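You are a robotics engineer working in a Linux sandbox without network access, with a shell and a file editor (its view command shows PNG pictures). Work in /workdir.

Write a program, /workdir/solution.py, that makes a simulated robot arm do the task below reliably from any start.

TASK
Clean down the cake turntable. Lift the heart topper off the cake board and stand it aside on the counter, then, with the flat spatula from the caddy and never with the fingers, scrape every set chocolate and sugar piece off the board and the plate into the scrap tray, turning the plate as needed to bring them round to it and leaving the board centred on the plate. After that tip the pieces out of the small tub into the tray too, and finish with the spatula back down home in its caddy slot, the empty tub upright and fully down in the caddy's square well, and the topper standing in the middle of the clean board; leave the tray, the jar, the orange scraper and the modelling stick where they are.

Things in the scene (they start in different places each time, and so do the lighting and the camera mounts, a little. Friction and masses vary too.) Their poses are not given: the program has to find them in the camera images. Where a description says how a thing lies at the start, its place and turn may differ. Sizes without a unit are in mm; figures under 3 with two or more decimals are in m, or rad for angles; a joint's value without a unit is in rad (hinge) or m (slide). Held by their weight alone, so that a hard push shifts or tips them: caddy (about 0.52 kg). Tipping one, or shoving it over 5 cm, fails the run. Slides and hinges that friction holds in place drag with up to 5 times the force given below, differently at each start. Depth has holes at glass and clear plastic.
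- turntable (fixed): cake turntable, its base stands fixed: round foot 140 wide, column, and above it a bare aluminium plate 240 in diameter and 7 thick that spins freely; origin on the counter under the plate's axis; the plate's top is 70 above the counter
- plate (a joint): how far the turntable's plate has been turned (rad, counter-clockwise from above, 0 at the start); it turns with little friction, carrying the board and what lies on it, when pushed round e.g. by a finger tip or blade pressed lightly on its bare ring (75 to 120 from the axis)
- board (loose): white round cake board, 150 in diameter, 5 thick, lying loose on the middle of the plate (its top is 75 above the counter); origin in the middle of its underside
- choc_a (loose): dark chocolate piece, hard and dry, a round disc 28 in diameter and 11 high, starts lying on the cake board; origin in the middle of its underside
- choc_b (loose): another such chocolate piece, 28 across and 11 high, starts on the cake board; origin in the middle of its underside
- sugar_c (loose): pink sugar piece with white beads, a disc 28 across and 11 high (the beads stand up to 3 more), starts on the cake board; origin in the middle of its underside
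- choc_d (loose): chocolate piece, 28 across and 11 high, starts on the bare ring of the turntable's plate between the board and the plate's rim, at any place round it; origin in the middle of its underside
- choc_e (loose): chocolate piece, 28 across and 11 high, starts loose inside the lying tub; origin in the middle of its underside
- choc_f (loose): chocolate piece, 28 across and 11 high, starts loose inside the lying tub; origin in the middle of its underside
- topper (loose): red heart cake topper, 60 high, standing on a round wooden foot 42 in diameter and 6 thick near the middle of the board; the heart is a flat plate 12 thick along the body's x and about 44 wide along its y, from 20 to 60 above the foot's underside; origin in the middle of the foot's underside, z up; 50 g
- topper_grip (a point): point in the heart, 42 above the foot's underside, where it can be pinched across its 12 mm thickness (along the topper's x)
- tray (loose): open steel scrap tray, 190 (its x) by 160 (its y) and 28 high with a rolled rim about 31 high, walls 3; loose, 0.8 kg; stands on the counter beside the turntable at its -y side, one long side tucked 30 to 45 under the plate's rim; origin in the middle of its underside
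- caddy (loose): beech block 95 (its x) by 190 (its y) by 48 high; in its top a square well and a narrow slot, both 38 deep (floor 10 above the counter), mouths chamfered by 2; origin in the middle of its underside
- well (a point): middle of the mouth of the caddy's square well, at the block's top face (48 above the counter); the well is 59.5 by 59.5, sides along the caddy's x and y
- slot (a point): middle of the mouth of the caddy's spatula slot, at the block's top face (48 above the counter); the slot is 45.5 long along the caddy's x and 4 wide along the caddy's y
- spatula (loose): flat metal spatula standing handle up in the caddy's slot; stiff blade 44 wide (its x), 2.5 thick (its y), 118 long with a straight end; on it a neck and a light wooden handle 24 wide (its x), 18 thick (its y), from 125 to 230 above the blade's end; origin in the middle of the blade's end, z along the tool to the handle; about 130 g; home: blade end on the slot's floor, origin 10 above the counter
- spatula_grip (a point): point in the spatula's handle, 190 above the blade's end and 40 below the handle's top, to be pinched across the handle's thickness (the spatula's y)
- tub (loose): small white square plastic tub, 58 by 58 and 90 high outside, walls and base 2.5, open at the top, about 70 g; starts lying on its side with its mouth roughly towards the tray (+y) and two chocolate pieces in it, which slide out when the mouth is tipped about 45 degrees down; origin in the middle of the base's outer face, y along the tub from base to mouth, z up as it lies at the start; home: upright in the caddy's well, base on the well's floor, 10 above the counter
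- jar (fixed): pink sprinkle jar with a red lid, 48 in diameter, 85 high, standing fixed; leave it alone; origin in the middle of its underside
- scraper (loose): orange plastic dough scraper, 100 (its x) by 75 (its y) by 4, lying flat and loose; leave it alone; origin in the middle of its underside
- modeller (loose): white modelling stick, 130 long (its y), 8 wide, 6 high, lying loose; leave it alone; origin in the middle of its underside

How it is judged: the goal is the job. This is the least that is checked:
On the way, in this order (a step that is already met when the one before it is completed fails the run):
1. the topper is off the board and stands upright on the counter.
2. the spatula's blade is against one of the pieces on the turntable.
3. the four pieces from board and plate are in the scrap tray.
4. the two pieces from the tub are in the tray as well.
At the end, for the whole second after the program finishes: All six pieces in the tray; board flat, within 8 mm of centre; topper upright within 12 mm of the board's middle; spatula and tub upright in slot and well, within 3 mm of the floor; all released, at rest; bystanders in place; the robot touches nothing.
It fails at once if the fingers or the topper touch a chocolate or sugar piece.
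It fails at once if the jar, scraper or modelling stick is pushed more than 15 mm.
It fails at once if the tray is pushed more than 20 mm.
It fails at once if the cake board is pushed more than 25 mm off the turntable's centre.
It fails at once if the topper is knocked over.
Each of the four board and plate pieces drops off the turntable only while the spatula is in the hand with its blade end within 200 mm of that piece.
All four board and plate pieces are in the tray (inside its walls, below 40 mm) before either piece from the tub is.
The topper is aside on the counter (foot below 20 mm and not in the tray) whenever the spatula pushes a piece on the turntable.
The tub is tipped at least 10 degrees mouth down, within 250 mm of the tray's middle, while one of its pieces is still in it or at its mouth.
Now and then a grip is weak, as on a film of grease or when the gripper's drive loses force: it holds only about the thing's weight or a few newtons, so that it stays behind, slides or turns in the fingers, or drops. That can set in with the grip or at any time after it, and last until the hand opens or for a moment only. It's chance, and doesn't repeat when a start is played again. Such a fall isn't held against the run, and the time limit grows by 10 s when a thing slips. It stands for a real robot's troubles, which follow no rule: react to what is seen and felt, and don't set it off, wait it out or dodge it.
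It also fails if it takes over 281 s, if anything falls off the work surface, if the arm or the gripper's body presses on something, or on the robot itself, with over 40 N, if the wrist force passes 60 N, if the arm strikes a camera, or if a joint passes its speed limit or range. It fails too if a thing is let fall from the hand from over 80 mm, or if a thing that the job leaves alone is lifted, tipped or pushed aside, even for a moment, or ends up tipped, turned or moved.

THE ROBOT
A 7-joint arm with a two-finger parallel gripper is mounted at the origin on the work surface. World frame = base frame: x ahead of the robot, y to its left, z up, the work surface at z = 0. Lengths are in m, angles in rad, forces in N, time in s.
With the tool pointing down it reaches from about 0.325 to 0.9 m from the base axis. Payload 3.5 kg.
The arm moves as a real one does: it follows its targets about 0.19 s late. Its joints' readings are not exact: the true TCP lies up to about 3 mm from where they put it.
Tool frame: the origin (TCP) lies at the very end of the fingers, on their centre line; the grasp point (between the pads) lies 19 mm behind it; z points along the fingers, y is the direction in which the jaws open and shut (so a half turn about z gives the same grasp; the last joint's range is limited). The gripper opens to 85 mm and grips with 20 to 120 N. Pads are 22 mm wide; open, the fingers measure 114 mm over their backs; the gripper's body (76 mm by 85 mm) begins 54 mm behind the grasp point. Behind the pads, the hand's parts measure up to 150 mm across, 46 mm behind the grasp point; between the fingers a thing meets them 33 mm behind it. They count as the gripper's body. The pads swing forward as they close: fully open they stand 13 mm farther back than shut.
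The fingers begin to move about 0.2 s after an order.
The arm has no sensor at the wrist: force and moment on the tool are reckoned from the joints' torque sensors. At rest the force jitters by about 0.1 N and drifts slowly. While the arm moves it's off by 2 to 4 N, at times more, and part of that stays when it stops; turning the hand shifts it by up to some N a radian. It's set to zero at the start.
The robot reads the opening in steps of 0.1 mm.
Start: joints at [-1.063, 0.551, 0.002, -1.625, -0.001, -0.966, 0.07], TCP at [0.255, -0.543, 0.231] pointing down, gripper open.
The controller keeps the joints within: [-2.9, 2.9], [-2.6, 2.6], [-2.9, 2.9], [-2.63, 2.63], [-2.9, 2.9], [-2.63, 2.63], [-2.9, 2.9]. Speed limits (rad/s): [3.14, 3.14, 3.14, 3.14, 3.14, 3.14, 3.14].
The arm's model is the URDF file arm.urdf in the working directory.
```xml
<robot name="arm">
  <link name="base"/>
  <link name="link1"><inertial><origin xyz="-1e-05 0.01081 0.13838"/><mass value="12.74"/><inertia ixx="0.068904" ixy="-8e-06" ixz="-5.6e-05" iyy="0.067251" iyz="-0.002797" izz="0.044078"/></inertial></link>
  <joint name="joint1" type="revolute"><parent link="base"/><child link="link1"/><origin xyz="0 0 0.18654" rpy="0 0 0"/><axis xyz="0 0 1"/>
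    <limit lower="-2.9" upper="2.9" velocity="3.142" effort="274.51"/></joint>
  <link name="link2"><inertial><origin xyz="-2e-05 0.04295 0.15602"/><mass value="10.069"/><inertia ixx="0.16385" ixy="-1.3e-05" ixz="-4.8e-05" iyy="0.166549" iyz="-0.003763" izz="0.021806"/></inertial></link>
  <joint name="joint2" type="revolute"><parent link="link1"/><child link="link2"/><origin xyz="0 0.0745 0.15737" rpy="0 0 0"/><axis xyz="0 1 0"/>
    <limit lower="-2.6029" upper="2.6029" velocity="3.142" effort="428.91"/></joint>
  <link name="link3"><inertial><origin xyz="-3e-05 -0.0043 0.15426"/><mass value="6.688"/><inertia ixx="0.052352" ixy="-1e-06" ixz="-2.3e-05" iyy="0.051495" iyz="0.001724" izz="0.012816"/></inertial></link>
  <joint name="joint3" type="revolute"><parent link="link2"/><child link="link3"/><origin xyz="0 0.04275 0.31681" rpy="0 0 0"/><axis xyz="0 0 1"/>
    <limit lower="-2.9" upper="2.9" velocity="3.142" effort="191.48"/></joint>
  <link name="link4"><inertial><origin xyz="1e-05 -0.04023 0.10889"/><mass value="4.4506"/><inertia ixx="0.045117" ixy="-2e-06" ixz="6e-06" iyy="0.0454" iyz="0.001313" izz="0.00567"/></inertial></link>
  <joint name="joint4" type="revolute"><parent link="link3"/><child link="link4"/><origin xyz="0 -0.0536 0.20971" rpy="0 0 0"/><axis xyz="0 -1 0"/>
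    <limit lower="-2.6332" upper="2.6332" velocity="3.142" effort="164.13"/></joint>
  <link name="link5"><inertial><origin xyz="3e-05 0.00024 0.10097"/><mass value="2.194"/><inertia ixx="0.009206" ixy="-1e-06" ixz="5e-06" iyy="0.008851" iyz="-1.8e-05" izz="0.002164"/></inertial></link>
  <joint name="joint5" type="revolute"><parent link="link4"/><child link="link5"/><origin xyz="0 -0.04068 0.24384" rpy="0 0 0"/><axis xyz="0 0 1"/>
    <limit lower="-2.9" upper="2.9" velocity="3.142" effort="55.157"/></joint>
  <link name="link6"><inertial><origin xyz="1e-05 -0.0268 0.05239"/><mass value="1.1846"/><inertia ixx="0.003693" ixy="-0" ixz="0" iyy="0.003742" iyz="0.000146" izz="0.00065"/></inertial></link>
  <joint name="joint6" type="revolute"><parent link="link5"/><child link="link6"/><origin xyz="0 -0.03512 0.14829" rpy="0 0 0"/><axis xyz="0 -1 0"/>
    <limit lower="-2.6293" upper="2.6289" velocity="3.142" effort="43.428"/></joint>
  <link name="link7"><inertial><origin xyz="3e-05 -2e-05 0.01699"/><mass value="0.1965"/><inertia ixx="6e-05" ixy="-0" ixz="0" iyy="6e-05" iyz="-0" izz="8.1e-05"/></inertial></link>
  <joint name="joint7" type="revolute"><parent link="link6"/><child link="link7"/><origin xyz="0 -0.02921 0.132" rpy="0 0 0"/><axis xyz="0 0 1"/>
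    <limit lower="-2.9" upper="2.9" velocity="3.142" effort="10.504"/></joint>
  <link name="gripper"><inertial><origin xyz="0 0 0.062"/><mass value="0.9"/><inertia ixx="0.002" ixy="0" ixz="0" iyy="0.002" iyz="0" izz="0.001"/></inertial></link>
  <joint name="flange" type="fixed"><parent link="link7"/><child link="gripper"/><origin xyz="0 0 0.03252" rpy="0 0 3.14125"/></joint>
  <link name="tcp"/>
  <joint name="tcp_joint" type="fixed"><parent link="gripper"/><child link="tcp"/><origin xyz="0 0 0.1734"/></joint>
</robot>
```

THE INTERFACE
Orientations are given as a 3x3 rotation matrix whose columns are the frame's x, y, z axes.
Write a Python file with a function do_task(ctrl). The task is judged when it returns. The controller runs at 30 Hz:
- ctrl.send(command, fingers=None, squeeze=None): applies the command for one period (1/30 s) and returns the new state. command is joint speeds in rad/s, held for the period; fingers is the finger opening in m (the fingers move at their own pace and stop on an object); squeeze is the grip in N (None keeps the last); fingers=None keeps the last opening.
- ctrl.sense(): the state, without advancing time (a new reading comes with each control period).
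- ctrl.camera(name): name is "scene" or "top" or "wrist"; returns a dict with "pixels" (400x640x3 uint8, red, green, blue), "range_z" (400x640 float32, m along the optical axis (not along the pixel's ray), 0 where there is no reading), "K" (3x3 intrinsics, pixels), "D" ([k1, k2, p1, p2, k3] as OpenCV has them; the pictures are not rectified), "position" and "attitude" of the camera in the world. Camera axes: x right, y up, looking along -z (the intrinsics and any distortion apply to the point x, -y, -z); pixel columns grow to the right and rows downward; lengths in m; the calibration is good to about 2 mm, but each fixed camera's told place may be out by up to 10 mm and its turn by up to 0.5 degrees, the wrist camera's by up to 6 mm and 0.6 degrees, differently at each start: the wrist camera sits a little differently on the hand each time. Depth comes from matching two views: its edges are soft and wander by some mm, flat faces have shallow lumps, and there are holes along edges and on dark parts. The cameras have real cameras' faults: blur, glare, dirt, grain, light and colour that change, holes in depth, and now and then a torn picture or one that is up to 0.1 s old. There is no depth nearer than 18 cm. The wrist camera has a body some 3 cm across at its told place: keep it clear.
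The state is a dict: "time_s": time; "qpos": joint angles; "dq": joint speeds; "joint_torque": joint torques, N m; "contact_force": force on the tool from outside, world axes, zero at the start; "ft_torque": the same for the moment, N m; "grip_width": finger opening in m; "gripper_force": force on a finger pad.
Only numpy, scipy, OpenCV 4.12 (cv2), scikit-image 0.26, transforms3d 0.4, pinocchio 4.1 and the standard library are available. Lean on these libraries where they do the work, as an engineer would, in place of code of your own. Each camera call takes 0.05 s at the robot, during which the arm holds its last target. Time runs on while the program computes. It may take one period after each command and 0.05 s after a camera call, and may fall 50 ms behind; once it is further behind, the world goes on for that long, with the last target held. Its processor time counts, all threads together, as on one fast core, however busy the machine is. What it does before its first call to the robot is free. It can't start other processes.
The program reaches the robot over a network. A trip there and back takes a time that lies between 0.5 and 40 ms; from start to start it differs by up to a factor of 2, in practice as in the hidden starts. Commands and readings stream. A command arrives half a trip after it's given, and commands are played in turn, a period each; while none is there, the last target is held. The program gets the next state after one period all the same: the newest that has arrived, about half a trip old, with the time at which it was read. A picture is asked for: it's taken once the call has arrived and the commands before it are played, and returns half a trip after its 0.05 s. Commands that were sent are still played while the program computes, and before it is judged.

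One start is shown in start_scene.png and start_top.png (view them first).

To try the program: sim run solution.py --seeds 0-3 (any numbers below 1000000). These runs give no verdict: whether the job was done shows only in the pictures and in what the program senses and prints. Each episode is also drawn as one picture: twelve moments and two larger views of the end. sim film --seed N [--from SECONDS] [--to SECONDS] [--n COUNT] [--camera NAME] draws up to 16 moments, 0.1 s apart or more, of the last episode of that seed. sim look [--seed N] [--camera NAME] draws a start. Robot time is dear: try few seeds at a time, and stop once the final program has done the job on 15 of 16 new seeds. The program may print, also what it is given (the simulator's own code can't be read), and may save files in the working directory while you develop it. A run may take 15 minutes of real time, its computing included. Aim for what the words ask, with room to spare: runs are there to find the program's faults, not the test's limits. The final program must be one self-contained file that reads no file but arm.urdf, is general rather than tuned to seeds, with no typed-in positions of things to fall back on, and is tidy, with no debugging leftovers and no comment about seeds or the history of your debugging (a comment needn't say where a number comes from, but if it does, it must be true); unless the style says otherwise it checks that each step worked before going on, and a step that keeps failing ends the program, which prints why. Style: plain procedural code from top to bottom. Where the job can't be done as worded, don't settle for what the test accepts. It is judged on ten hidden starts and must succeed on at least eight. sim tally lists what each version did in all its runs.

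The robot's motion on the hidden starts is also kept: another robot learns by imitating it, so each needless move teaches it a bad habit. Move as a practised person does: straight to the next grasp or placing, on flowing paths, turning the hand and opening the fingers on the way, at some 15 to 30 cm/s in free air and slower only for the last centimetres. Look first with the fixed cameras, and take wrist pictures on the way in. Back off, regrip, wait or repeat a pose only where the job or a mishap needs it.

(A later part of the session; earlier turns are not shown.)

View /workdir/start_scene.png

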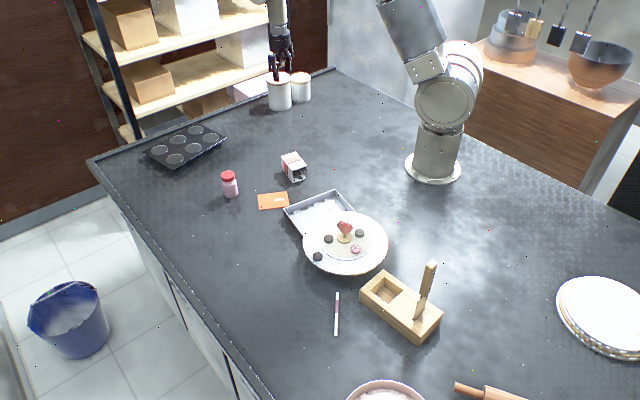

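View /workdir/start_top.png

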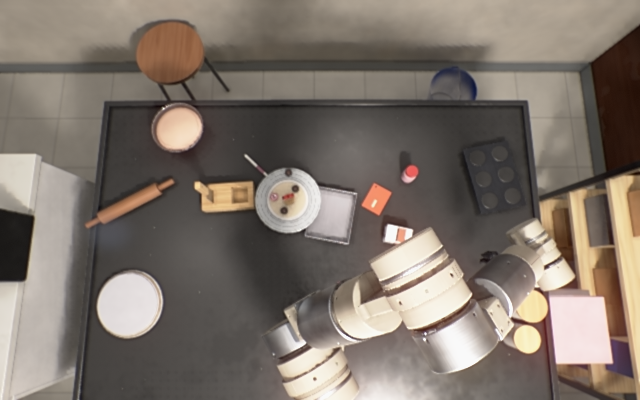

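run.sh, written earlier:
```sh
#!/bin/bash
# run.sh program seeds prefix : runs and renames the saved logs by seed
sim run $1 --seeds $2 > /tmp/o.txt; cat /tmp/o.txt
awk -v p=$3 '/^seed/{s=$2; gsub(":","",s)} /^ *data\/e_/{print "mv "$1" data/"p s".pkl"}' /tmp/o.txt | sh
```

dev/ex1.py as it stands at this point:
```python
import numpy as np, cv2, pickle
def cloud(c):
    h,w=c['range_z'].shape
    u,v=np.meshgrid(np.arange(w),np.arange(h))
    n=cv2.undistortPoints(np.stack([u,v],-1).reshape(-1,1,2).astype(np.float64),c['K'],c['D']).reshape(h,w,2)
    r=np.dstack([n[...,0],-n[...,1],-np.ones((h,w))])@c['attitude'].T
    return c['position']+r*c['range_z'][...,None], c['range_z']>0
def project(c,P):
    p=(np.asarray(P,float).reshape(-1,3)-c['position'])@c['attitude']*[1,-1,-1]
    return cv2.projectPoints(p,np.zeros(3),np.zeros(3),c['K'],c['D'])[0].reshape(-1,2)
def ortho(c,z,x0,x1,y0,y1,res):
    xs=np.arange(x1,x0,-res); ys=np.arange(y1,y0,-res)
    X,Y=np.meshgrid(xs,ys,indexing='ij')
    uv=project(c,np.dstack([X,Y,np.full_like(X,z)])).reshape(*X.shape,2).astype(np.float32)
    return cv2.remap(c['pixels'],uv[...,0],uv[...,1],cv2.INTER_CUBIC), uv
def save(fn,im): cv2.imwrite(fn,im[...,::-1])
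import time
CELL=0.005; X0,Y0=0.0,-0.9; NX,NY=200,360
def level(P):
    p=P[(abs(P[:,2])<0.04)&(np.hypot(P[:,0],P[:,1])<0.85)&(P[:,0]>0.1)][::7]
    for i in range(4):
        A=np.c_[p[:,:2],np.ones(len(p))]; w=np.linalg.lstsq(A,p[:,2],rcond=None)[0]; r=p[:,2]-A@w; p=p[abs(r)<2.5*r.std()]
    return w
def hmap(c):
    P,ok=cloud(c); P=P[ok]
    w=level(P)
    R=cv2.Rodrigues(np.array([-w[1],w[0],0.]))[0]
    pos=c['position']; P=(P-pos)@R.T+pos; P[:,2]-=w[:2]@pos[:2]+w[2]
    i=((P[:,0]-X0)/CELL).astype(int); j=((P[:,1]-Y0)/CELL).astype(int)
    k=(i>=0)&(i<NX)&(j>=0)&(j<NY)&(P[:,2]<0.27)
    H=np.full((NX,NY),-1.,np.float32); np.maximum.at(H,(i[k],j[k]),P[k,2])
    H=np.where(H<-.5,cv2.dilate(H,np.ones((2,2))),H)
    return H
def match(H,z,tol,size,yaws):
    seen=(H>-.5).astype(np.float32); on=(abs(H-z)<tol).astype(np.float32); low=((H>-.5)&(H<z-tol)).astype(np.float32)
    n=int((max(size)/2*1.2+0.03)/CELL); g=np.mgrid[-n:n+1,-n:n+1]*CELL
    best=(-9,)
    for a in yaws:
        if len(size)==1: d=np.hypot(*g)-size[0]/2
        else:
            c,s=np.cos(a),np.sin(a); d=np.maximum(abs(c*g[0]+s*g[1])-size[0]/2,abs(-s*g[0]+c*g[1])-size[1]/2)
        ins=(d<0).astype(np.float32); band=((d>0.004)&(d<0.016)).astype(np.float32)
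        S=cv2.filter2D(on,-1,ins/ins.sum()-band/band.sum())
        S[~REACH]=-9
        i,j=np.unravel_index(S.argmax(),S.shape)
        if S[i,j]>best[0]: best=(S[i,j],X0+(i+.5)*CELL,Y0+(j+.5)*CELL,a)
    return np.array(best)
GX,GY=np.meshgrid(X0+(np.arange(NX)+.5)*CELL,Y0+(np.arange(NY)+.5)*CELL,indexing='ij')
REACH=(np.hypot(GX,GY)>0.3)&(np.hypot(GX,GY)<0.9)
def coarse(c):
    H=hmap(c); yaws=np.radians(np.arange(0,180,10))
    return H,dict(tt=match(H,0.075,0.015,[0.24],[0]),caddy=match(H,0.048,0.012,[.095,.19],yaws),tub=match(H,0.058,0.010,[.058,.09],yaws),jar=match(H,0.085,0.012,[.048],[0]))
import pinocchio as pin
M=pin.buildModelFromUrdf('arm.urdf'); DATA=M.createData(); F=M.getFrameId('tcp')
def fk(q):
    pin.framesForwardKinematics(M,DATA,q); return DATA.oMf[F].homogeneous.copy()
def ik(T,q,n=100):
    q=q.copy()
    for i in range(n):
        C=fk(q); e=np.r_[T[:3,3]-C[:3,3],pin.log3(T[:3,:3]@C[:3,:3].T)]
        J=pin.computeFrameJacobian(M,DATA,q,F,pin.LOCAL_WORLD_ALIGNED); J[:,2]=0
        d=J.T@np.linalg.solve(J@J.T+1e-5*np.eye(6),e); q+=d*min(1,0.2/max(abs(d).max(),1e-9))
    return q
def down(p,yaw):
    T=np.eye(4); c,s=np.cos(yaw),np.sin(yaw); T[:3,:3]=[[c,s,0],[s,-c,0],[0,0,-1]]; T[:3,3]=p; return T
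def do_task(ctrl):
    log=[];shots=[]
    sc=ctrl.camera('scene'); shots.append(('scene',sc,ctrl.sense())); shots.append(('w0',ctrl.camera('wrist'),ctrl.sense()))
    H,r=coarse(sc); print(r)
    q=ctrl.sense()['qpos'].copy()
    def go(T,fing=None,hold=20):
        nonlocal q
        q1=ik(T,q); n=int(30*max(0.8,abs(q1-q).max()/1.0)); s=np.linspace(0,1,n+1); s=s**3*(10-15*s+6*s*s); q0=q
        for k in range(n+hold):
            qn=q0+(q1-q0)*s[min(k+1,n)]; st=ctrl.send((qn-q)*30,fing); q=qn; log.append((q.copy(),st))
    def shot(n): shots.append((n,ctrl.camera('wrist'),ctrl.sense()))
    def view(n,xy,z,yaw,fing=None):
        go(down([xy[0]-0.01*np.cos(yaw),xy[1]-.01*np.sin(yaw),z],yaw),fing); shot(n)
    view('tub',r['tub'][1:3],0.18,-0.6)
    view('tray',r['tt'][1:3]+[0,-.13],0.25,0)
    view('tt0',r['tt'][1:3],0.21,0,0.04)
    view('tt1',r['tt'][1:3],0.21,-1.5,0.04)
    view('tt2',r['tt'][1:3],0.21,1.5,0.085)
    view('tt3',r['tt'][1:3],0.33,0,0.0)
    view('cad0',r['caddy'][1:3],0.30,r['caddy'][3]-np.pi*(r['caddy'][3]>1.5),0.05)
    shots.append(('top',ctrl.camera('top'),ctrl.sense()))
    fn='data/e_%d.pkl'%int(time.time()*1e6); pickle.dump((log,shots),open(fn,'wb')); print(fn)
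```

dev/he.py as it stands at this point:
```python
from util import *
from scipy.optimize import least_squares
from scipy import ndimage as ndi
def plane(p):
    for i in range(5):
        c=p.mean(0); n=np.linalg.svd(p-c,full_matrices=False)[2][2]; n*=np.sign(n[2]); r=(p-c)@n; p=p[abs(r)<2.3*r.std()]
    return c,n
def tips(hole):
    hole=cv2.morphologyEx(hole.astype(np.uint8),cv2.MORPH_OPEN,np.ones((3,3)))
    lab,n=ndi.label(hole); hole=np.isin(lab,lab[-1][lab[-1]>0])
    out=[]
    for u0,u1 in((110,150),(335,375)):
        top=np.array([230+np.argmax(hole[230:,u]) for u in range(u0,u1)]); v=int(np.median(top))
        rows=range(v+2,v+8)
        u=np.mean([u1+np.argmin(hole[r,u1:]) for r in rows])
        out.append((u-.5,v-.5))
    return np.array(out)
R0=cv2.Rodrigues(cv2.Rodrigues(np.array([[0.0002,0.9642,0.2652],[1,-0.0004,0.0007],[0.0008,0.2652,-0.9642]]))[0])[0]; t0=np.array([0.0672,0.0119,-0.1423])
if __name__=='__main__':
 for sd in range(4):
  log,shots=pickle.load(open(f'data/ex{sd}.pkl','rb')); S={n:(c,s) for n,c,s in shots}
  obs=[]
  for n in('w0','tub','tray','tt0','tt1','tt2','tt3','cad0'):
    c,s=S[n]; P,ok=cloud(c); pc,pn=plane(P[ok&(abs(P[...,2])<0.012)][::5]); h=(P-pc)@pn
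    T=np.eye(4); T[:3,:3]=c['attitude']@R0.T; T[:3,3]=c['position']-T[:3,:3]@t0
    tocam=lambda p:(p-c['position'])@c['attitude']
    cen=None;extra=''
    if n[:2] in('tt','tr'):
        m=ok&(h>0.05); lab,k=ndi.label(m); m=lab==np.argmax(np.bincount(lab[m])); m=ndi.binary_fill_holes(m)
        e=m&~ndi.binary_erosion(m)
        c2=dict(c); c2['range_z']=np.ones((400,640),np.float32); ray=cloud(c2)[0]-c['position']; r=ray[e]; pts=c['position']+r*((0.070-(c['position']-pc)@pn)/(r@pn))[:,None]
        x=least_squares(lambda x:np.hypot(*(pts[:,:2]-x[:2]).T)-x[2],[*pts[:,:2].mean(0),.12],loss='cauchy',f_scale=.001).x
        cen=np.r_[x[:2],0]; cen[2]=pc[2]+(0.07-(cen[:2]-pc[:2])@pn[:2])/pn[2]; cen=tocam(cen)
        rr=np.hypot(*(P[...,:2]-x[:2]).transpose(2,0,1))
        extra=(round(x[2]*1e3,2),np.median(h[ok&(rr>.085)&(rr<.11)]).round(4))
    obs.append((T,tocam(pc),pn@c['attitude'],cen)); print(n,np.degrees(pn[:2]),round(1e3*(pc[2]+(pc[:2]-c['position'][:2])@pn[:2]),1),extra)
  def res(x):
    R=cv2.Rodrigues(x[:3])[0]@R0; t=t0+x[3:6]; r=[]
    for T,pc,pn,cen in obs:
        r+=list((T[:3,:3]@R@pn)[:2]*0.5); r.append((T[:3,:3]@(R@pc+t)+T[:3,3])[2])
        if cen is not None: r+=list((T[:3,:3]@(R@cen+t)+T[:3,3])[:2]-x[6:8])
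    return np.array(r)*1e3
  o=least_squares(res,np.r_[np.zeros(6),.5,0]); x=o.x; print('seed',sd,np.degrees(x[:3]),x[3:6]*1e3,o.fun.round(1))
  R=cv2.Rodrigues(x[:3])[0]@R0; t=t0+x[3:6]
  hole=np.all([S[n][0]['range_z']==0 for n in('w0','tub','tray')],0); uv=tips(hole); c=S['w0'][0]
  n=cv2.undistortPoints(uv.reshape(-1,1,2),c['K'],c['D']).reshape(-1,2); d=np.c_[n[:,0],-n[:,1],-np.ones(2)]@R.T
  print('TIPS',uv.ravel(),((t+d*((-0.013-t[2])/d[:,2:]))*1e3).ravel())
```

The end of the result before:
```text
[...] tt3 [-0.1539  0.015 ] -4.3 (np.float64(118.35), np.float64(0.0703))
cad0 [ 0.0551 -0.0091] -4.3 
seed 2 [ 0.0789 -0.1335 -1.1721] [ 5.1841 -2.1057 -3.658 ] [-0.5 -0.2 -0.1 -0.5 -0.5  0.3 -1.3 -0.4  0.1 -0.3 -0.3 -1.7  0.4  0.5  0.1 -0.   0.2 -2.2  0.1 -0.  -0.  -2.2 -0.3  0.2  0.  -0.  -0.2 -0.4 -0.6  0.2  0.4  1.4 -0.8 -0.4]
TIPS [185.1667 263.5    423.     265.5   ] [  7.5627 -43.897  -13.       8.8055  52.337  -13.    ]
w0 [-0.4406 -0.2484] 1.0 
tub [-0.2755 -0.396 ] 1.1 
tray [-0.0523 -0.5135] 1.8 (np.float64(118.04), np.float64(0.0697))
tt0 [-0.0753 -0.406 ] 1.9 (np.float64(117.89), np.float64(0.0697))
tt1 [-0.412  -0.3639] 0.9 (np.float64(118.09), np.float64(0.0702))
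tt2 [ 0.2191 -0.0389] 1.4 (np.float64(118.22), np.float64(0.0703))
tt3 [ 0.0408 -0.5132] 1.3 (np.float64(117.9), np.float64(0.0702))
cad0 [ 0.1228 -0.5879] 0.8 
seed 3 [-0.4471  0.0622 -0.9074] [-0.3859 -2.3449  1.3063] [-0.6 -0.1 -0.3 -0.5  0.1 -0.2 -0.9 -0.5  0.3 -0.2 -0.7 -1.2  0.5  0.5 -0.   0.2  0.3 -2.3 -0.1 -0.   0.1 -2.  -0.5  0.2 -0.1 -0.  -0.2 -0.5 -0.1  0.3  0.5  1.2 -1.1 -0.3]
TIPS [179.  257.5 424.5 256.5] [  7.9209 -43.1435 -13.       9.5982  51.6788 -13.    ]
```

```bash
cd /workdir; python3 - <<'E'
s=open('dev/ex1.py').read()
a=s.index("    view('tub'"); b=s.index("    fn='data/e_")
s=s[:a]+'''    from scipy.optimize import least_squares
    rng=np.random.default_rng(1)
    ctr=np.r_[r['tt'][1:3],0.07]
    def ik7(T,q0,q3):
        qq=q0.copy()
        for a in np.linspace(q0[2],q3,6)[1:]:
            qq[2]=a; qq=ik(T,qq,15)
        return qq
    view('tt',r['tt'][1:3],0.3,0)
    plan=[(0,0,-1.5,0,.4),(0,0,1.5,0,.4),(0.5,0,0,0,.42),(-0.6,0,0,0,.45),(-0.9,0,0,0,.45),(-.6,0.5,0,0,.45),(0,0.6,0,0,.42),(0,0.9,0,0,.42),(0,0.9,1.5,0,.42),(0,.6,1.5,0.5,.42),(0,0,0,0.7,.4),(0,-0.6,0,0.7,.42),(0,-0.9,-1.5,0,.45),(0,-0.9,0,0,.45),(0,-0.6,0,-0.6,.42),(0,0,0,-0.7,.42),(0.4,0.4,0,-0.7,.42),(-0.5,0.4,0,-0.7,.42),(0,0,0,0,.55)]
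    for k,(a,b,yaw,q3,dist) in enumerate(plan):
        T=down([0,0,0],yaw); T[:3,:3]=pin.exp3(np.array([b,a,0.]))@T[:3,:3]
        axis=T[:3,:3]@np.array([-0.2652+0.08,0,0.9642]); T[:3,3]=ctr-dist*axis-T[:3,:3]@[0.067,0.012,-0.142]
        q1=ik7(T,q,q3)
        if np.abs(fk(q1)-T).max()>1e-3 or np.any(abs(q1)>[2.8,2.5,2.8,2.45,2.8,2.5,2.8]): print('skip',k,q1); continue
        n=int(30*max(1.0,abs(q1-q).max()/0.9)); ss=np.linspace(0,1,n+1); ss=ss**3*(10-15*ss+6*ss*ss); q0=q
        for j in range(n+18):
            qn=q0+(q1-q0)*ss[min(j+1,n)]; st=ctrl.send((qn-q)*30); q=qn; log.append((q.copy(),st))
        shot('tt%d'%k)
'''+s[b:]
open('dev/ex2.py','w').write(s)
E
dev/run.sh dev/ex2.py 6-7 cal
```

```text
seed 6: ran (41.13 s, 0.28 s of it while the program computed)
  peaks (forces smoothed over 0.04 s; joint_speed as a share of its limit): {'wrist_N': 3.27, 'joint_speed': 0.56}
  printed:
    {'tt': array([ 0.88596982,  0.5925    , -0.0325    ,  0.        ]), 'caddy': array([0.54702193, 0.5275    , 0.2425    , 2.96705973]), 'tub': array([ 0.9190526 ,  0.4125    , -0.2775    ,  1.57079633]), 'jar': array([ 0.69565219,  0.6225    , -0.3725    ,  0.        ])}
    skip 2 [ 0.02345449  1.23762711  0.         -0.14039963  0.01420361 -2.26333103
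      0.0298856 ]
    skip 4 [ 0.18300488  0.13833791  0.         -2.89085943  0.20211862  0.78967279
     -0.02840454]
    data/e_1799220174647158.pkl
seed 7: ran (41.33 s, 0.36 s of it while the program computed)
  peaks (forces smoothed over 0.04 s; joint_speed as a share of its limit): {'wrist_N': 3.53, 'joint_speed': 0.57}
  printed:
    {'tt': array([ 0.9032979,  0.6175   , -0.0425   ,  0.       ]), 'caddy': array([0.73430395, 0.4775    , 0.3075    , 0.        ]), 'tub': array([ 0.86427289,  0.4475    , -0.3825    ,  1.91986218]), 'jar': array([ 0.60914856,  0.5825    , -0.1175    ,  0.        ])}
    skip 2 [ 0.0119503   1.29344641  0.         -0.0282488   0.00695742 -2.31949061
      0.01539403]
    skip 4 [ 0.07971766  0.16089753  0.         -2.84552349  0.0901658   0.7653124
     -0.01514871]
    data/e_1799220174132412.pkl
seed 6 drawn, picture: /workdir/pics/film_20_6.png
seed 7 drawn, picture: /workdir/pics/film_20_7.png
2 run
```

```bash
cd /workdir; cat > dev/he2.py <<'E'
from he import *
import os
files=['ex0','ex1','ex2','ex3','cal6','cal7']
if not os.path.exists('data/obs.pkl'):
  ALL=[]
  for f in files:
    log,shots=pickle.load(open(f'data/{f}.pkl','rb')); obs=[]
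    for n,c,s in shots:
        if n in('scene','top'): continue
        P,ok=cloud(c); pc,pn=plane(P[ok&(abs(P[...,2])<0.015)&(c['range_z']<0.65)][::5]); h=(P-pc)@pn
        tocam=lambda p:(p-c['position'])@c['attitude']; cen=None
        if n[:2] in('tt','tr'):
            m=ok&(h>0.066)&(h<0.073); lab,k=ndi.label(m); m=lab==np.argmax(np.bincount(lab[m])); m=ndi.binary_fill_holes(m)
            e=m&~ndi.binary_erosion(m)
            c2=dict(c); c2['range_z']=np.ones((400,640),np.float32); ray=cloud(c2)[0]-c['position']; r=ray[e]; pts=c['position']+r*((0.070-(c['position']-pc)@pn)/(r@pn))[:,None]
            x=least_squares(lambda x:np.hypot(*(pts[:,:2]-x[:2]).T)-x[2],[*pts[:,:2].mean(0),.12],loss='cauchy',f_scale=.001).x
            rr=np.hypot(*(P[...,:2]-x[:2]).transpose(2,0,1))
            # board edge
            b=ok&(rr<0.085)&(h>0.0725); b=ndi.binary_fill_holes(ndi.binary_opening(b)); e=b&~ndi.binary_erosion(b); r=ray[e]; pts=c['position']+r*((0.075-(c['position']-pc)@pn)/(r@pn))[:,None]
            xb=least_squares(lambda x:np.hypot(*(pts[:,:2]-x[:2]).T)-x[2],[*x[:2],.075],loss='cauchy',f_scale=.0007).x
            cen=np.r_[x[:2],0]; cen[2]=pc[2]+(0.07-(cen[:2]-pc[:2])@pn[:2])/pn[2]; cen=tocam(cen)
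            print(f,n,x*1e3,(xb-np.r_[x[:2],0])*1e3)
        obs.append((s['qpos'],tocam(pc),pn@c['attitude'],cen))
    hole=shots[1][1]['range_z']==0; uv=tips(hole); c=shots[1][1]
    n=cv2.undistortPoints(uv.reshape(-1,1,2),c['K'],c['D']).reshape(-1,2)
    ALL.append((obs,np.c_[n[:,0],-n[:,1],-np.ones(2)]))
  pickle.dump(ALL,open('data/obs.pkl','wb'))
ALL=pickle.load(open('data/obs.pkl','rb'))
def run(mode):
  def res(x):
    r=[]; off=x[:7]*1e-3; comp=x[7:14]*1e-4; tip=x[14:17]*1e-3
    for k,(obs,rays) in enumerate(ALL):
        y=x[17+15*k:32+15*k]*1e-3; R=cv2.Rodrigues(y[:3])[0]@R0; t=t0+y[3:6]
        for q,pc,pn,cen in obs:
            T=fk(q+off+y[8:15]-comp*pin.computeGeneralizedGravity(M,DATA,q))
            r+=list((T[:3,:3]@R@pn)[:2]*0.5); r.append((T[:3,:3]@(R@pc+t)+T[:3,3])[2])
            if cen is not None: r+=list((T[:3,:3]@(R@cen+t)+T[:3,3])[:2]-y[6:8])
        d=rays@R.T; p=t+d*((-0.013-t[2])/d[:,2:]); r+=list(3*(p[:,:2]-[[tip[0],tip[1]],[tip[0],tip[2]]]).ravel())
        r+=list(y[8:15]*(0.2 if 's' in mode else 100))
    r+=list(off*(0.03 if 'o' in mode else 100)); r+=list(comp*(0.3 if 'c' in mode else 1e4))
    return np.array(r)*1e3
  x0=np.zeros(17+15*len(ALL)); x0[14:17]=[9,-43,52]
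  o=least_squares(res,x0,method='lm'); x=o.x
  print(mode,'rms',np.sqrt((o.fun**2).mean()).round(3),'off',x[:7].round(2),'comp',x[7:14].round(2),'tip',x[14:17])
  for k in range(len(ALL)): y=x[17+15*k:32+15*k]; print('   ',np.degrees(y[:3]/1e3).round(2),y[3:6].round(1),y[8:].round(2))
for m in('','o','c','oc','s','ocs'): run(m)
E
python3 dev/he2.py
```

```text
ex0 tray [579.0301  -2.5372 116.9852] [ 0.421  -0.5365 72.9784]
ex0 tt0 [577.9404  -1.63   116.7349] [ 0.6856 -0.816  73.1608]
ex0 tt1 [580.6523   0.4358 117.1174] [ 0.2365  0.2436 73.0411]
ex0 tt2 [580.0131  -5.1991 117.227 ] [ 1.7177 -0.2599 73.4219]
ex0 tt3 [577.6321   0.402  116.4634] [ 0.254  -1.4412 73.6232]
ex1 tray [599.8984 -59.6588 117.373 ] [-0.6304 -0.8605 73.6614]
ex1 tt0 [598.7868 -59.0522 117.247 ] [-0.6635 -0.34   73.7076]
ex1 tt1 [606.1242 -61.9044 117.293 ] [-1.1224  0.6318 73.7825]
ex1 tt2 [595.5338 -66.5488 117.5878] [ 0.0654 -0.0148 73.9542]
ex1 tt3 [598.7598 -58.0662 117.1603] [-0.5711 -0.7371 73.6474]
ex2 tray [573.762   14.6979 117.9988] [-1.6335 -2.2174 74.1639]
ex2 tt0 [571.355   14.9798 117.8859] [-1.6618 -2.3031 74.0866]
ex2 tt1 [551.6816  17.0617  96.3922] [17.407  -0.3782 71.6158]
ex2 tt2 [575.8958  11.3727 118.1435] [-0.5046 -1.9209 74.4746]
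ex2 tt3 [571.779   15.4758 117.6231] [-1.7083 -2.5649 74.2704]
ex3 tray [515.0509  50.9585 117.4324] [-1.5506 -0.1489 73.5662]
ex3 tt0 [517.4494  30.2912  97.6624] [-0.9303 17.408  68.2491]
ex3 tt1 [514.1902  50.0404 117.6993] [-2.0683  0.9538 74.0239]
ex3 tt2 [511.6545  50.3007 117.8366] [-0.8895  0.7673 73.9376]
ex3 tt3 [513.4404  52.8284 117.2707] [-2.0305 -0.2662 73.8081]
cal6 tt [589.544  -25.3204 116.3749] [-0.923  -0.3832 72.8133]
cal6 tt0 [590.5776 -25.0633 116.2413] [-2.0137  1.2054 73.3972]
cal6 tt1 [589.4134 -25.485  116.3533] [ 0.1166  0.603  72.9806]
cal6 tt3 [583.8896 -25.2231 116.138 ] [-0.4272  0.3041 72.9858]
cal6 tt5 [584.4559 -32.3072 116.4559] [-1.3365  0.2345 71.8835]
cal6 tt6 [590.4679 -31.5345 116.6228] [-0.5802 -0.4604 71.933 ]
cal6 tt7 [591.7431 -36.3189 115.8602] [ 0.0904 -0.0236 68.4944]
cal6 tt8 [590.3835 -34.8567 116.4007] [ 0.1352  1.3689 72.972 ]
cal6 tt9 [590.024  -31.1022 116.1877] [ 0.0239  1.0301 73.1308]
cal6 tt10 [589.2796 -24.3965 116.2946] [-1.2247 -0.4676 73.1403]
cal6 tt11 [587.7333 -18.3993 116.2699] [-1.3263 -1.2755 73.1066]
cal6 tt12 [588.6052 -17.0046 116.3216] [-1.7591 -0.6875 72.6314]
cal6 tt13 [588.1829 -15.5019 115.9755] [-1.1995 -3.2468 74.0433]
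cal6 tt14 [589.054  -19.1615 116.2649] [-1.3856 -1.5158 73.0201]
cal6 tt15 [590.0648 -25.225  116.0807] [-1.0434 -0.2365 73.0671]
cal6 tt16 [594.3959 -29.0555 116.0199] [-1.4745 -0.5132 72.3684]
cal6 tt17 [585.5194 -31.2591 116.5083] [-0.7475  0.2153 72.5187]
cal6 tt18 [590.1635 -23.4925 115.5849] [-1.1904 -0.1184 72.1556]
cal7 tt [623.0456 -39.7773 116.8443] [ 1.23   -0.2245 73.2087]
cal7 tt0 [626.5724 -40.8948 116.7478] [ 0.3625  1.0416 73.1988]
cal7 tt1 [621.3543 -43.0743 116.7267] [ 2.5807 -0.0358 73.4224]
cal7 tt3 [619.6005 -40.6394 116.5686] [ 2.2966 -0.0846 73.3367]
cal7 tt5 [619.3646 -45.6778 116.9051] [ 2.1334  0.0794 72.6474]
cal7 tt6 [624.0328 -44.6257 117.0051] [ 1.6933  0.1162 72.562 ]
cal7 tt7 [625.1879 -48.9599 116.2159] [ 4.5852  1.1314 68.3246]
cal7 tt8 [622.5761 -49.5529 116.8504] [ 2.9361  1.7601 73.3611]
cal7 tt9 [622.186  -47.0371 116.6658] [ 2.7172  1.1669 73.4076]
cal7 tt10 [622.5464 -39.0095 116.8271] [ 1.2043 -0.8498 73.1815]
cal7 tt11 [621.2972 -35.3321 116.2729] [ 1.2974 -1.245  72.9023]
cal7 tt12 [624.5324 -35.9108 116.7379] [ 0.6945 -0.7018 73.0551]
cal7 tt13 [621.3708 -33.542  116.1091] [ 0.669  -3.3643 74.0409]
cal7 tt14 [622.1268 -36.2682 116.5017] [ 2.0728 -0.8226 72.745 ]
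cal7 tt15 [623.0964 -40.1024 116.6623] [ 1.5392 -0.7402 73.0097]
cal7 tt16 [625.8214 -42.8092 117.1435] [ 1.0324  0.1667 73.3362]
cal7 tt17 [620.2567 -44.681  116.8863] [ 2.0283 -0.1929 72.8403]
cal7 tt18 [622.7143 -38.6776 115.654 ] [ 1.4572 -0.2009 72.2905]
 rms 1.877 off [ 0.   -0.   -0.   -0.   -0.   -0.01 -0.  ] comp [ 0. -0. -0.  0. -0. -0.  0.] tip [  8.7215 -43.1988  50.9865]
    [-0.7   0.02 -0.21] [ 2.9 -4.4  1.5] [ 0.  0. -0. -0. -0. -0. -0.]
    [-0.36  0.06 -0.08] [ 2.3  2.7 -0.4] [ 0.  0. -0. -0. -0. -0. -0.]
    [ 0.11 -0.22 -1.29] [ 4.6 -3.5 -2.3] [ 0. -0. -0.  0. -0. -0. -0.]
    [-0.46  0.05 -0.05] [-0.8 -2.3  1.7] [-0.  0. -0. -0. -0. -0. -0.]
    [-0.39  0.19 -0.21] [-1.2 -3.4  6.3] [-0.  0. -0. -0. -0. -0. -0.]
    [-0.09  0.39 -0.08] [-1.5  1.1  2.4] [-0. -0. -0. -0. -0. -0. -0.]
o rms 1.505 off [ -0.35  -3.08  -2.27   1.07  -2.38  -6.3  -11.69] comp [ 0.  0. -0. -0. -0. -0.  0.] tip [  9.1213 -41.6236  50.9812]
    [-0.55  0.1   0.15] [ 2.1 -2.9  3.7] [ 0.  0.  0. -0.  0. -0.  0.]
    [-0.21  0.15  0.26] [1.4 4.1 1.9] [-0. -0.  0.  0.  0. -0.  0.]
    [ 0.26 -0.14 -0.95] [ 3.8 -2.1 -0.1] [-0. -0. -0.  0. -0.  0. -0.]
    [-0.32  0.13  0.31] [-1.5 -0.9  3.8] [-0. -0.  0.  0. -0.  0.  0.]
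    [-0.25  0.19  0.24] [-1.9 -1.9  8.3] [-0.  0.  0. -0.  0. -0.  0.]
    [0.06 0.4  0.36] [-2.2  2.5  4.4] [-0.  0.  0. -0.  0.  0.  0.]
c rms 1.57 off [ 0. -0. -0. -0. -0. -0. -0.] comp [  0.    -0.28  -0.36   1.33 -25.29 -21.16   0.02] tip [  8.3908 -42.7804  51.1806]
    [-0.58  0.03 -0.05] [ 2.4 -3.6  1.9] [ 0.  0. -0. -0. -0. -0. -0.]
    [-0.24  0.08  0.07] [ 1.8  3.5 -0. ] [ 0.  0. -0. -0. -0. -0. -0.]
    [ 0.22 -0.2  -1.15] [ 4.1 -2.8 -2. ] [ 0. -0. -0.  0. -0. -0. -0.]
    [-0.36  0.06  0.1 ] [-1.2 -1.6  2. ] [ 0.  0. -0. -0. -0. -0. -0.]
    [-0.29  0.12 -0.37] [-1.6 -3.   6.6] [ 0.  0. -0. -0.  0. -0. -0.]
    [ 0.02  0.32 -0.22] [-1.9  1.5  2.8] [-0. -0. -0.  0.  0. -0. -0.]
oc rms 1.487 off [  0.    -5.35  -1.49  -1.4   -1.79  -5.55 -11.68] comp [ 0.    0.27 -1.25 -0.83 -4.79 -1.12  0.02] tip [  9.0059 -41.7074  50.9349]
    [-0.55  0.09  0.14] [ 2.  -3.   3.7] [ 0.  0.  0. -0.  0. -0.  0.]
    [-0.22  0.14  0.26] [1.4 4.  1.8] [ 0. -0.  0.  0.  0. -0.  0.]
    [ 0.25 -0.15 -0.95] [ 3.7 -2.2 -0.1] [ 0. -0. -0.  0. -0.  0. -0.]
    [-0.33  0.11  0.3 ] [-1.5 -1.   3.8] [ 0. -0.  0.  0. -0. -0.  0.]
    [-0.24  0.16  0.24] [-1.9 -2.   8.2] [-0.  0.  0. -0.  0. -0.  0.]
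    [0.06 0.37 0.36] [-2.3  2.5  4.3] [ 0.  0.  0. -0.  0.  0.  0.]
s rms 1.45 off [-0. -0.  0.  0. -0. -0. -0.] comp [ 0.  0. -0. -0. -0. -0.  0.] tip [  9.6115 -41.3087  50.4226]
    [-0.56  0.1  -0.02] [ 2.1 -3.3  4.7] [-0.   -5.79 -1.07 -0.71 -2.9  -7.23 -0.56]
    [-0.23  0.14  0.11] [1.4 3.6 3.1] [ 0.   -5.3  -1.3   0.78 -2.69 -7.95 -1.49]
    [ 0.35 -0.17 -0.73] [ 2.8 -1.9  3.7] [ -0.    -9.9    3.92   4.88  -8.38 -15.92  -9.74]
    [-0.27  0.09  0.29] [-1.5 -1.   5.2] [ -0.    -3.78   7.7    5.39  -9.32 -10.77   0.46]
    [-0.27  0.21 -0.29] [-1.4 -2.6  8. ] [ 0.   -2.56 -2.35  0.18 -1.89 -5.38 -2.03]
    [ 0.04  0.39 -0.02] [-1.8  2.   4.5] [ 0.   -3.4  -2.67  0.02 -1.71 -5.39 -4.45]
ocs rms 1.393 off [  0.09  -6.67   3.13   0.92  -4.76 -11.22  -9.12] comp [ 0.    0.16 -1.3  -1.6  -5.18 -1.98  0.01] tip [  9.9001 -40.9674  50.1793]
    [-0.56  0.11  0.11] [ 1.8 -3.1  5.7] [ 0.   -0.65 -0.79 -1.41  0.96  0.14  1.64]
    [-0.23  0.15  0.24] [1.2 3.8 4.1] [-0.   -0.25 -1.23 -0.1   1.32 -0.47  0.76]
    [ 0.35 -0.16 -0.6 ] [ 2.5 -1.7  4.8] [-0.   -4.99  3.75  3.9  -4.13 -8.44 -7.58]
    [-0.27  0.11  0.43] [-1.7 -0.9  6.2] [-0.    1.17  7.54  4.5  -5.03 -3.36  2.6 ]
    [-0.26  0.15 -0.02] [-1.3 -2.3  8.4] [-0.    2.72 -4.5  -3.33  3.33  5.94  2.36]
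    [0.05 0.34 0.24] [-1.6  2.3  4.8] [-0.    1.84 -4.7  -3.55  3.45  5.94  0.02]
```

```bash
cd /workdir; cat > dev/v4.py <<'E'
from he import *
rows=[]
for sd,n,(u,v) in((2,'cad0',(215,100)),(1,'cad0',(215,100)),(2,'tub',(200,110)),(2,'tt0',(230,110))):
    log,shots=pickle.load(open(f'data/ex{sd}.pkl','rb')); c=[c for k,c,s in shots if k==n][0]
    P,ok=cloud(c); pc,pn=plane(P[ok&(abs(P[...,2])<0.012)][::5]); h=(P-pc)@pn
    lo,hi=(0,0.065) if n!='tt0' else (0.065,0.14)
    z=cv2.applyColorMap(np.clip((h-lo)/(hi-lo)*255,0,255).astype(np.uint8),cv2.COLORMAP_TURBO)[...,::-1].copy(); z[~ok]=0
    im=c['pixels']; f=lambda a:cv2.resize(a[v:v+125,u:u+200],None,fx=4,fy=4,interpolation=0)
    e=cv2.Canny(cv2.GaussianBlur(cv2.resize(im[v:v+125,u:u+200],None,fx=4,fy=4,interpolation=2),(0,0),3),15,40); z=f(z); z[e>0]=255
    rows.append(np.hstack([f(im),z]))
save('pics/a.png',np.vstack(rows))
E
python3 dev/v4.py
```

View /workdir/pics/a.png

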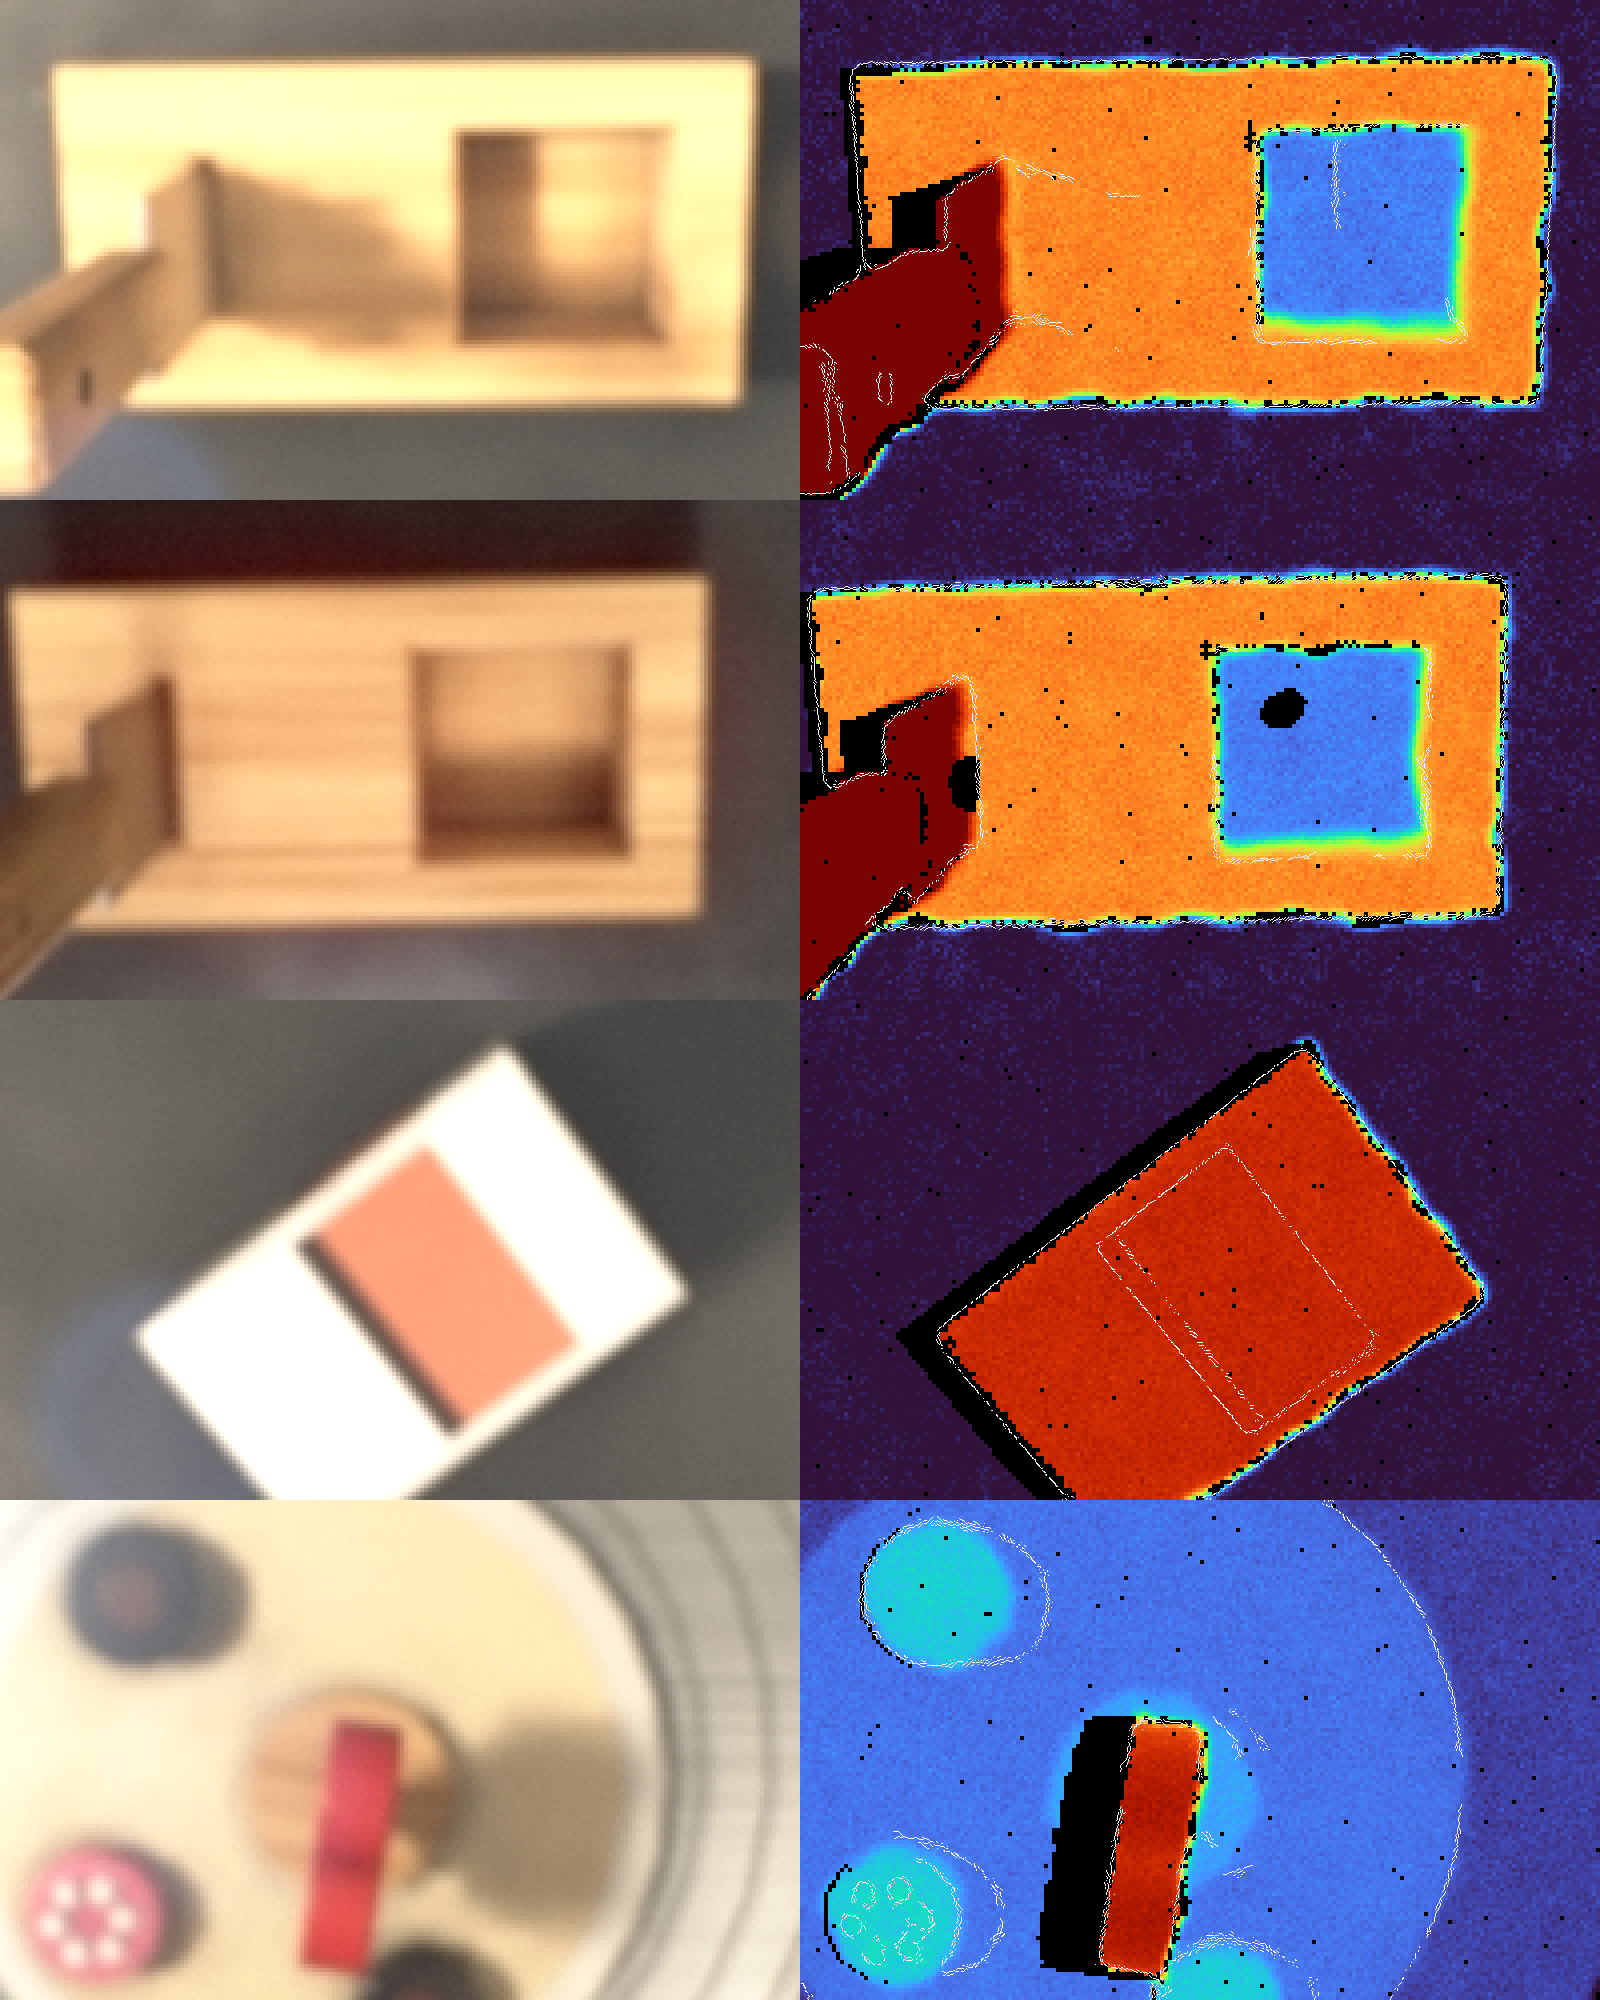

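```bash
cd /workdir; rm data/obs.pkl; python3 - <<'E'
s=open('dev/he2.py').read()
s=s.replace("m=ok&(h>0.066)&(h<0.073); lab","m=ok&(h>0.064)&(h<0.14); lab").replace("            print(f,n,x*1e3,(xb-np.r_[x[:2],0])*1e3)\n","            assert x[2]>.115,(f,n)\n")
s=s.replace("            rr=np.hypot","            x=least_squares(lambda x:np.hypot(*(pts[:,:2]-x[:2]).T)-x[2],x,loss='arctan',f_scale=.002).x\n            rr=np.hypot")
s=s.replace("cen=tocam(cen)","cen=tocam(cen+0.0*pn)")
s=s.replace("17+15*k:32+15*k","17+16*k:33+16*k").replace("17+15*len","17+16*len")
s=s.replace("            T=fk(q+off","""            d=-pc@pn; sc=1+y[15]; pc=pc*sc
            if cen is not None: cen=cen*(d*sc-.07)/(d-.07)
            T=fk(q+off""")
s=s.replace("        r+=list(y[8:15]","        r.append(y[15]*.05)\n        r+=list(y[8:15]")
open('dev/he2.py','w').write(s)
E
python3 dev/he2.py
```

```text
 rms 1.214 off [-0.   -0.   -0.   -0.   -0.   -0.01 -0.  ] comp [ 0. -0. -0.  0. -0. -0.  0.] tip [  8.8979 -43.0635  52.4476]
    [-0.69  0.01 -0.23] [ 3.5 -3.7  0.4] [-0.   0.  -0.  -0.  -0.  -0.  -0.   2.2]
    [-0.34  0.06 -0.1 ] [ 2.8  3.5 -1.2] [-0.    0.   -0.   -0.   -0.   -0.   -0.    1.38]
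    [ 0.08 -0.14 -0.64] [ 5.3 -1.3 -2.5] [ 0.    0.   -0.   -0.   -0.   -0.   -0.   -2.76]
    [-0.46  0.05 -0.17] [-0.2 -1.3  0.9] [ 0.    0.   -0.   -0.   -0.   -0.   -0.    1.23]
    [-0.37  0.17 -0.21] [ 0.7 -2.8  2.2] [-0.   -0.   -0.   -0.   -0.   -0.   -0.    9.48]
    [-0.06  0.37 -0.08] [ 0.2  1.8 -1.3] [ 0.   -0.   -0.   -0.   -0.   -0.   -0.    8.38]
o rms 0.558 off [ 0.02 -2.9  -2.5   0.91 -2.31 -5.95 -9.36] comp [ 0.  0. -0. -0. -0. -0.  0.] tip [  9.1839 -41.6659  52.5706]
    [-0.53  0.09  0.08] [ 2.9 -2.3  2. ] [-0.   0.   0.  -0.  -0.  -0.   0.   3.8]
    [-0.2   0.14  0.2 ] [2.1 4.8 0.5] [ 0.    0.    0.    0.    0.    0.   -0.    2.82]
    [ 0.22 -0.06 -0.34] [ 4.6  0.1 -0.9] [ 0.   0.   0.  -0.   0.  -0.   0.  -1.7]
    [-0.32  0.13  0.13] [-0.8  0.   2.5] [-0.    0.    0.   -0.   -0.   -0.   -0.    2.24]
    [-0.22  0.18  0.09] [-0.1 -1.4  4. ] [ 0.    0.   -0.   -0.    0.    0.    0.    9.36]
    [0.09 0.39 0.22] [-0.7  3.1  0.6] [-0.   -0.   -0.    0.   -0.    0.   -0.    8.21]
c rms 0.714 off [ 0. -0. -0. -0. -0. -0. -0.] comp [  0.    -0.29  -0.47   1.34 -24.11 -19.61   0.02] tip [  8.5894 -42.6679  52.6581]
    [-0.57  0.02 -0.08] [ 3.2 -2.9  0.6] [ 0.    0.   -0.   -0.   -0.   -0.   -0.    2.89]
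    [-0.23  0.07  0.05] [ 2.4  4.2 -0.9] [ 0.    0.   -0.   -0.   -0.   -0.   -0.    1.97]
    [ 0.18 -0.13 -0.5 ] [ 4.9 -0.5 -2.3] [-0.   0.  -0.  -0.  -0.  -0.  -0.  -2.5]
    [-0.35  0.06 -0.03] [-0.5 -0.6  1.1] [-0.    0.   -0.   -0.   -0.   -0.   -0.    1.42]
    [-0.27  0.1  -0.37] [ 0.2 -2.4  2.6] [ 0.  -0.  -0.   0.  -0.  -0.  -0.   9.3]
    [ 0.04  0.3  -0.23] [-0.3  2.2 -0.9] [ 0.   -0.   -0.    0.   -0.   -0.   -0.    8.34]
oc rms 0.516 off [-0.   -4.01 -1.95 -3.88 -1.72 -5.67 -9.59] comp [ 0.    0.14 -1.1  -2.6  -4.36 -0.21  0.02] tip [  9.0797 -41.7939  52.612 ]
    [-0.54  0.08  0.07] [ 2.9 -2.3  1.8] [ 0.    0.    0.   -0.   -0.   -0.    0.    4.53]
    [-0.2   0.13  0.2 ] [2.2 4.8 0.2] [ 0.    0.    0.   -0.    0.   -0.   -0.    3.59]
    [ 0.21 -0.07 -0.35] [ 4.6  0.1 -1.1] [ 0.  0.  0. -0.  0. -0.  0. -1.]
    [-0.32  0.12  0.12] [-0.7 -0.   2.2] [-0.   0.   0.  -0.  -0.  -0.  -0.   2.9]
    [-0.22  0.15  0.1 ] [-0.  -1.5  3.9] [ 0.   0.  -0.  -0.   0.   0.   0.   9.8]
    [0.09 0.36 0.23] [-0.6  3.1  0.4] [ 0.   -0.   -0.    0.   -0.    0.   -0.    8.66]
s rms 0.581 off [-0. -0. -0. -0. -0. -0. -0.] comp [ 0.  0. -0. -0. -0. -0.  0.] tip [  8.6073 -42.3393  52.9017]
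    [-0.53  0.09 -0.03] [ 2.9 -2.5  0.7] [-0.   -1.01 -1.06 -0.9  -3.24 -2.36 -1.45  2.68]
    [-0.2   0.13  0.1 ] [ 2.2  4.6 -0.9] [-0.   -0.49 -1.42  0.19 -2.97 -2.65 -2.42  2.02]
    [ 0.22 -0.06 -0.45] [ 4.6 -0.1 -2.3] [ 0.   -0.68 -0.37 -0.61 -3.46 -2.57 -1.59 -2.73]
    [-0.31  0.13  0.03] [-0.8 -0.2  1.1] [-0.   -0.81 -0.9  -0.93 -3.32 -2.35 -2.39  1.19]
    [-0.23  0.19 -0.24] [-0.  -1.9  2.7] [ 0.   -2.79 -2.52  0.44 -2.18 -5.53 -3.27 11.65]
    [0.09 0.38 0.03] [-0.5  2.9 -0.8] [-0.   -3.45 -2.62  0.64 -2.2  -5.79 -5.87 11.46]
ocs rms 0.507 off [ 0.06 -3.47 -1.13 -3.02 -2.06 -5.67 -9.34] comp [ 0.    0.14 -1.02 -2.33 -5.64 -1.69  0.02] tip [  8.9386 -41.9789  52.7302]
    [-0.54  0.09  0.07] [ 2.9 -2.3  1.4] [ 0.    0.12  0.4  -0.05 -0.28 -0.08  0.45  4.7 ]
    [-0.2   0.14  0.21] [ 2.2  4.8 -0.2] [ 0.    0.67  0.11  0.88 -0.04 -0.27 -0.49  3.84]
    [ 0.21 -0.05 -0.35] [ 4.6  0.1 -1.6] [ 0.    0.31  0.92  0.23 -0.45 -0.42  0.31 -0.78]
    [-0.32  0.13  0.14] [-0.7 -0.   1.8] [-0.    0.23  0.46  0.2  -0.34 -0.31 -0.51  3.26]
    [-0.22  0.15  0.02] [ 0.  -1.6  3.5] [ 0.   -0.35 -0.96 -0.74  0.57  0.61  1.27 10.22]
    [0.09 0.34 0.29] [-0.5  3.2  0. ] [ 0.   -1.05 -0.94 -0.58  0.49  0.34 -1.24  9.99]
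```

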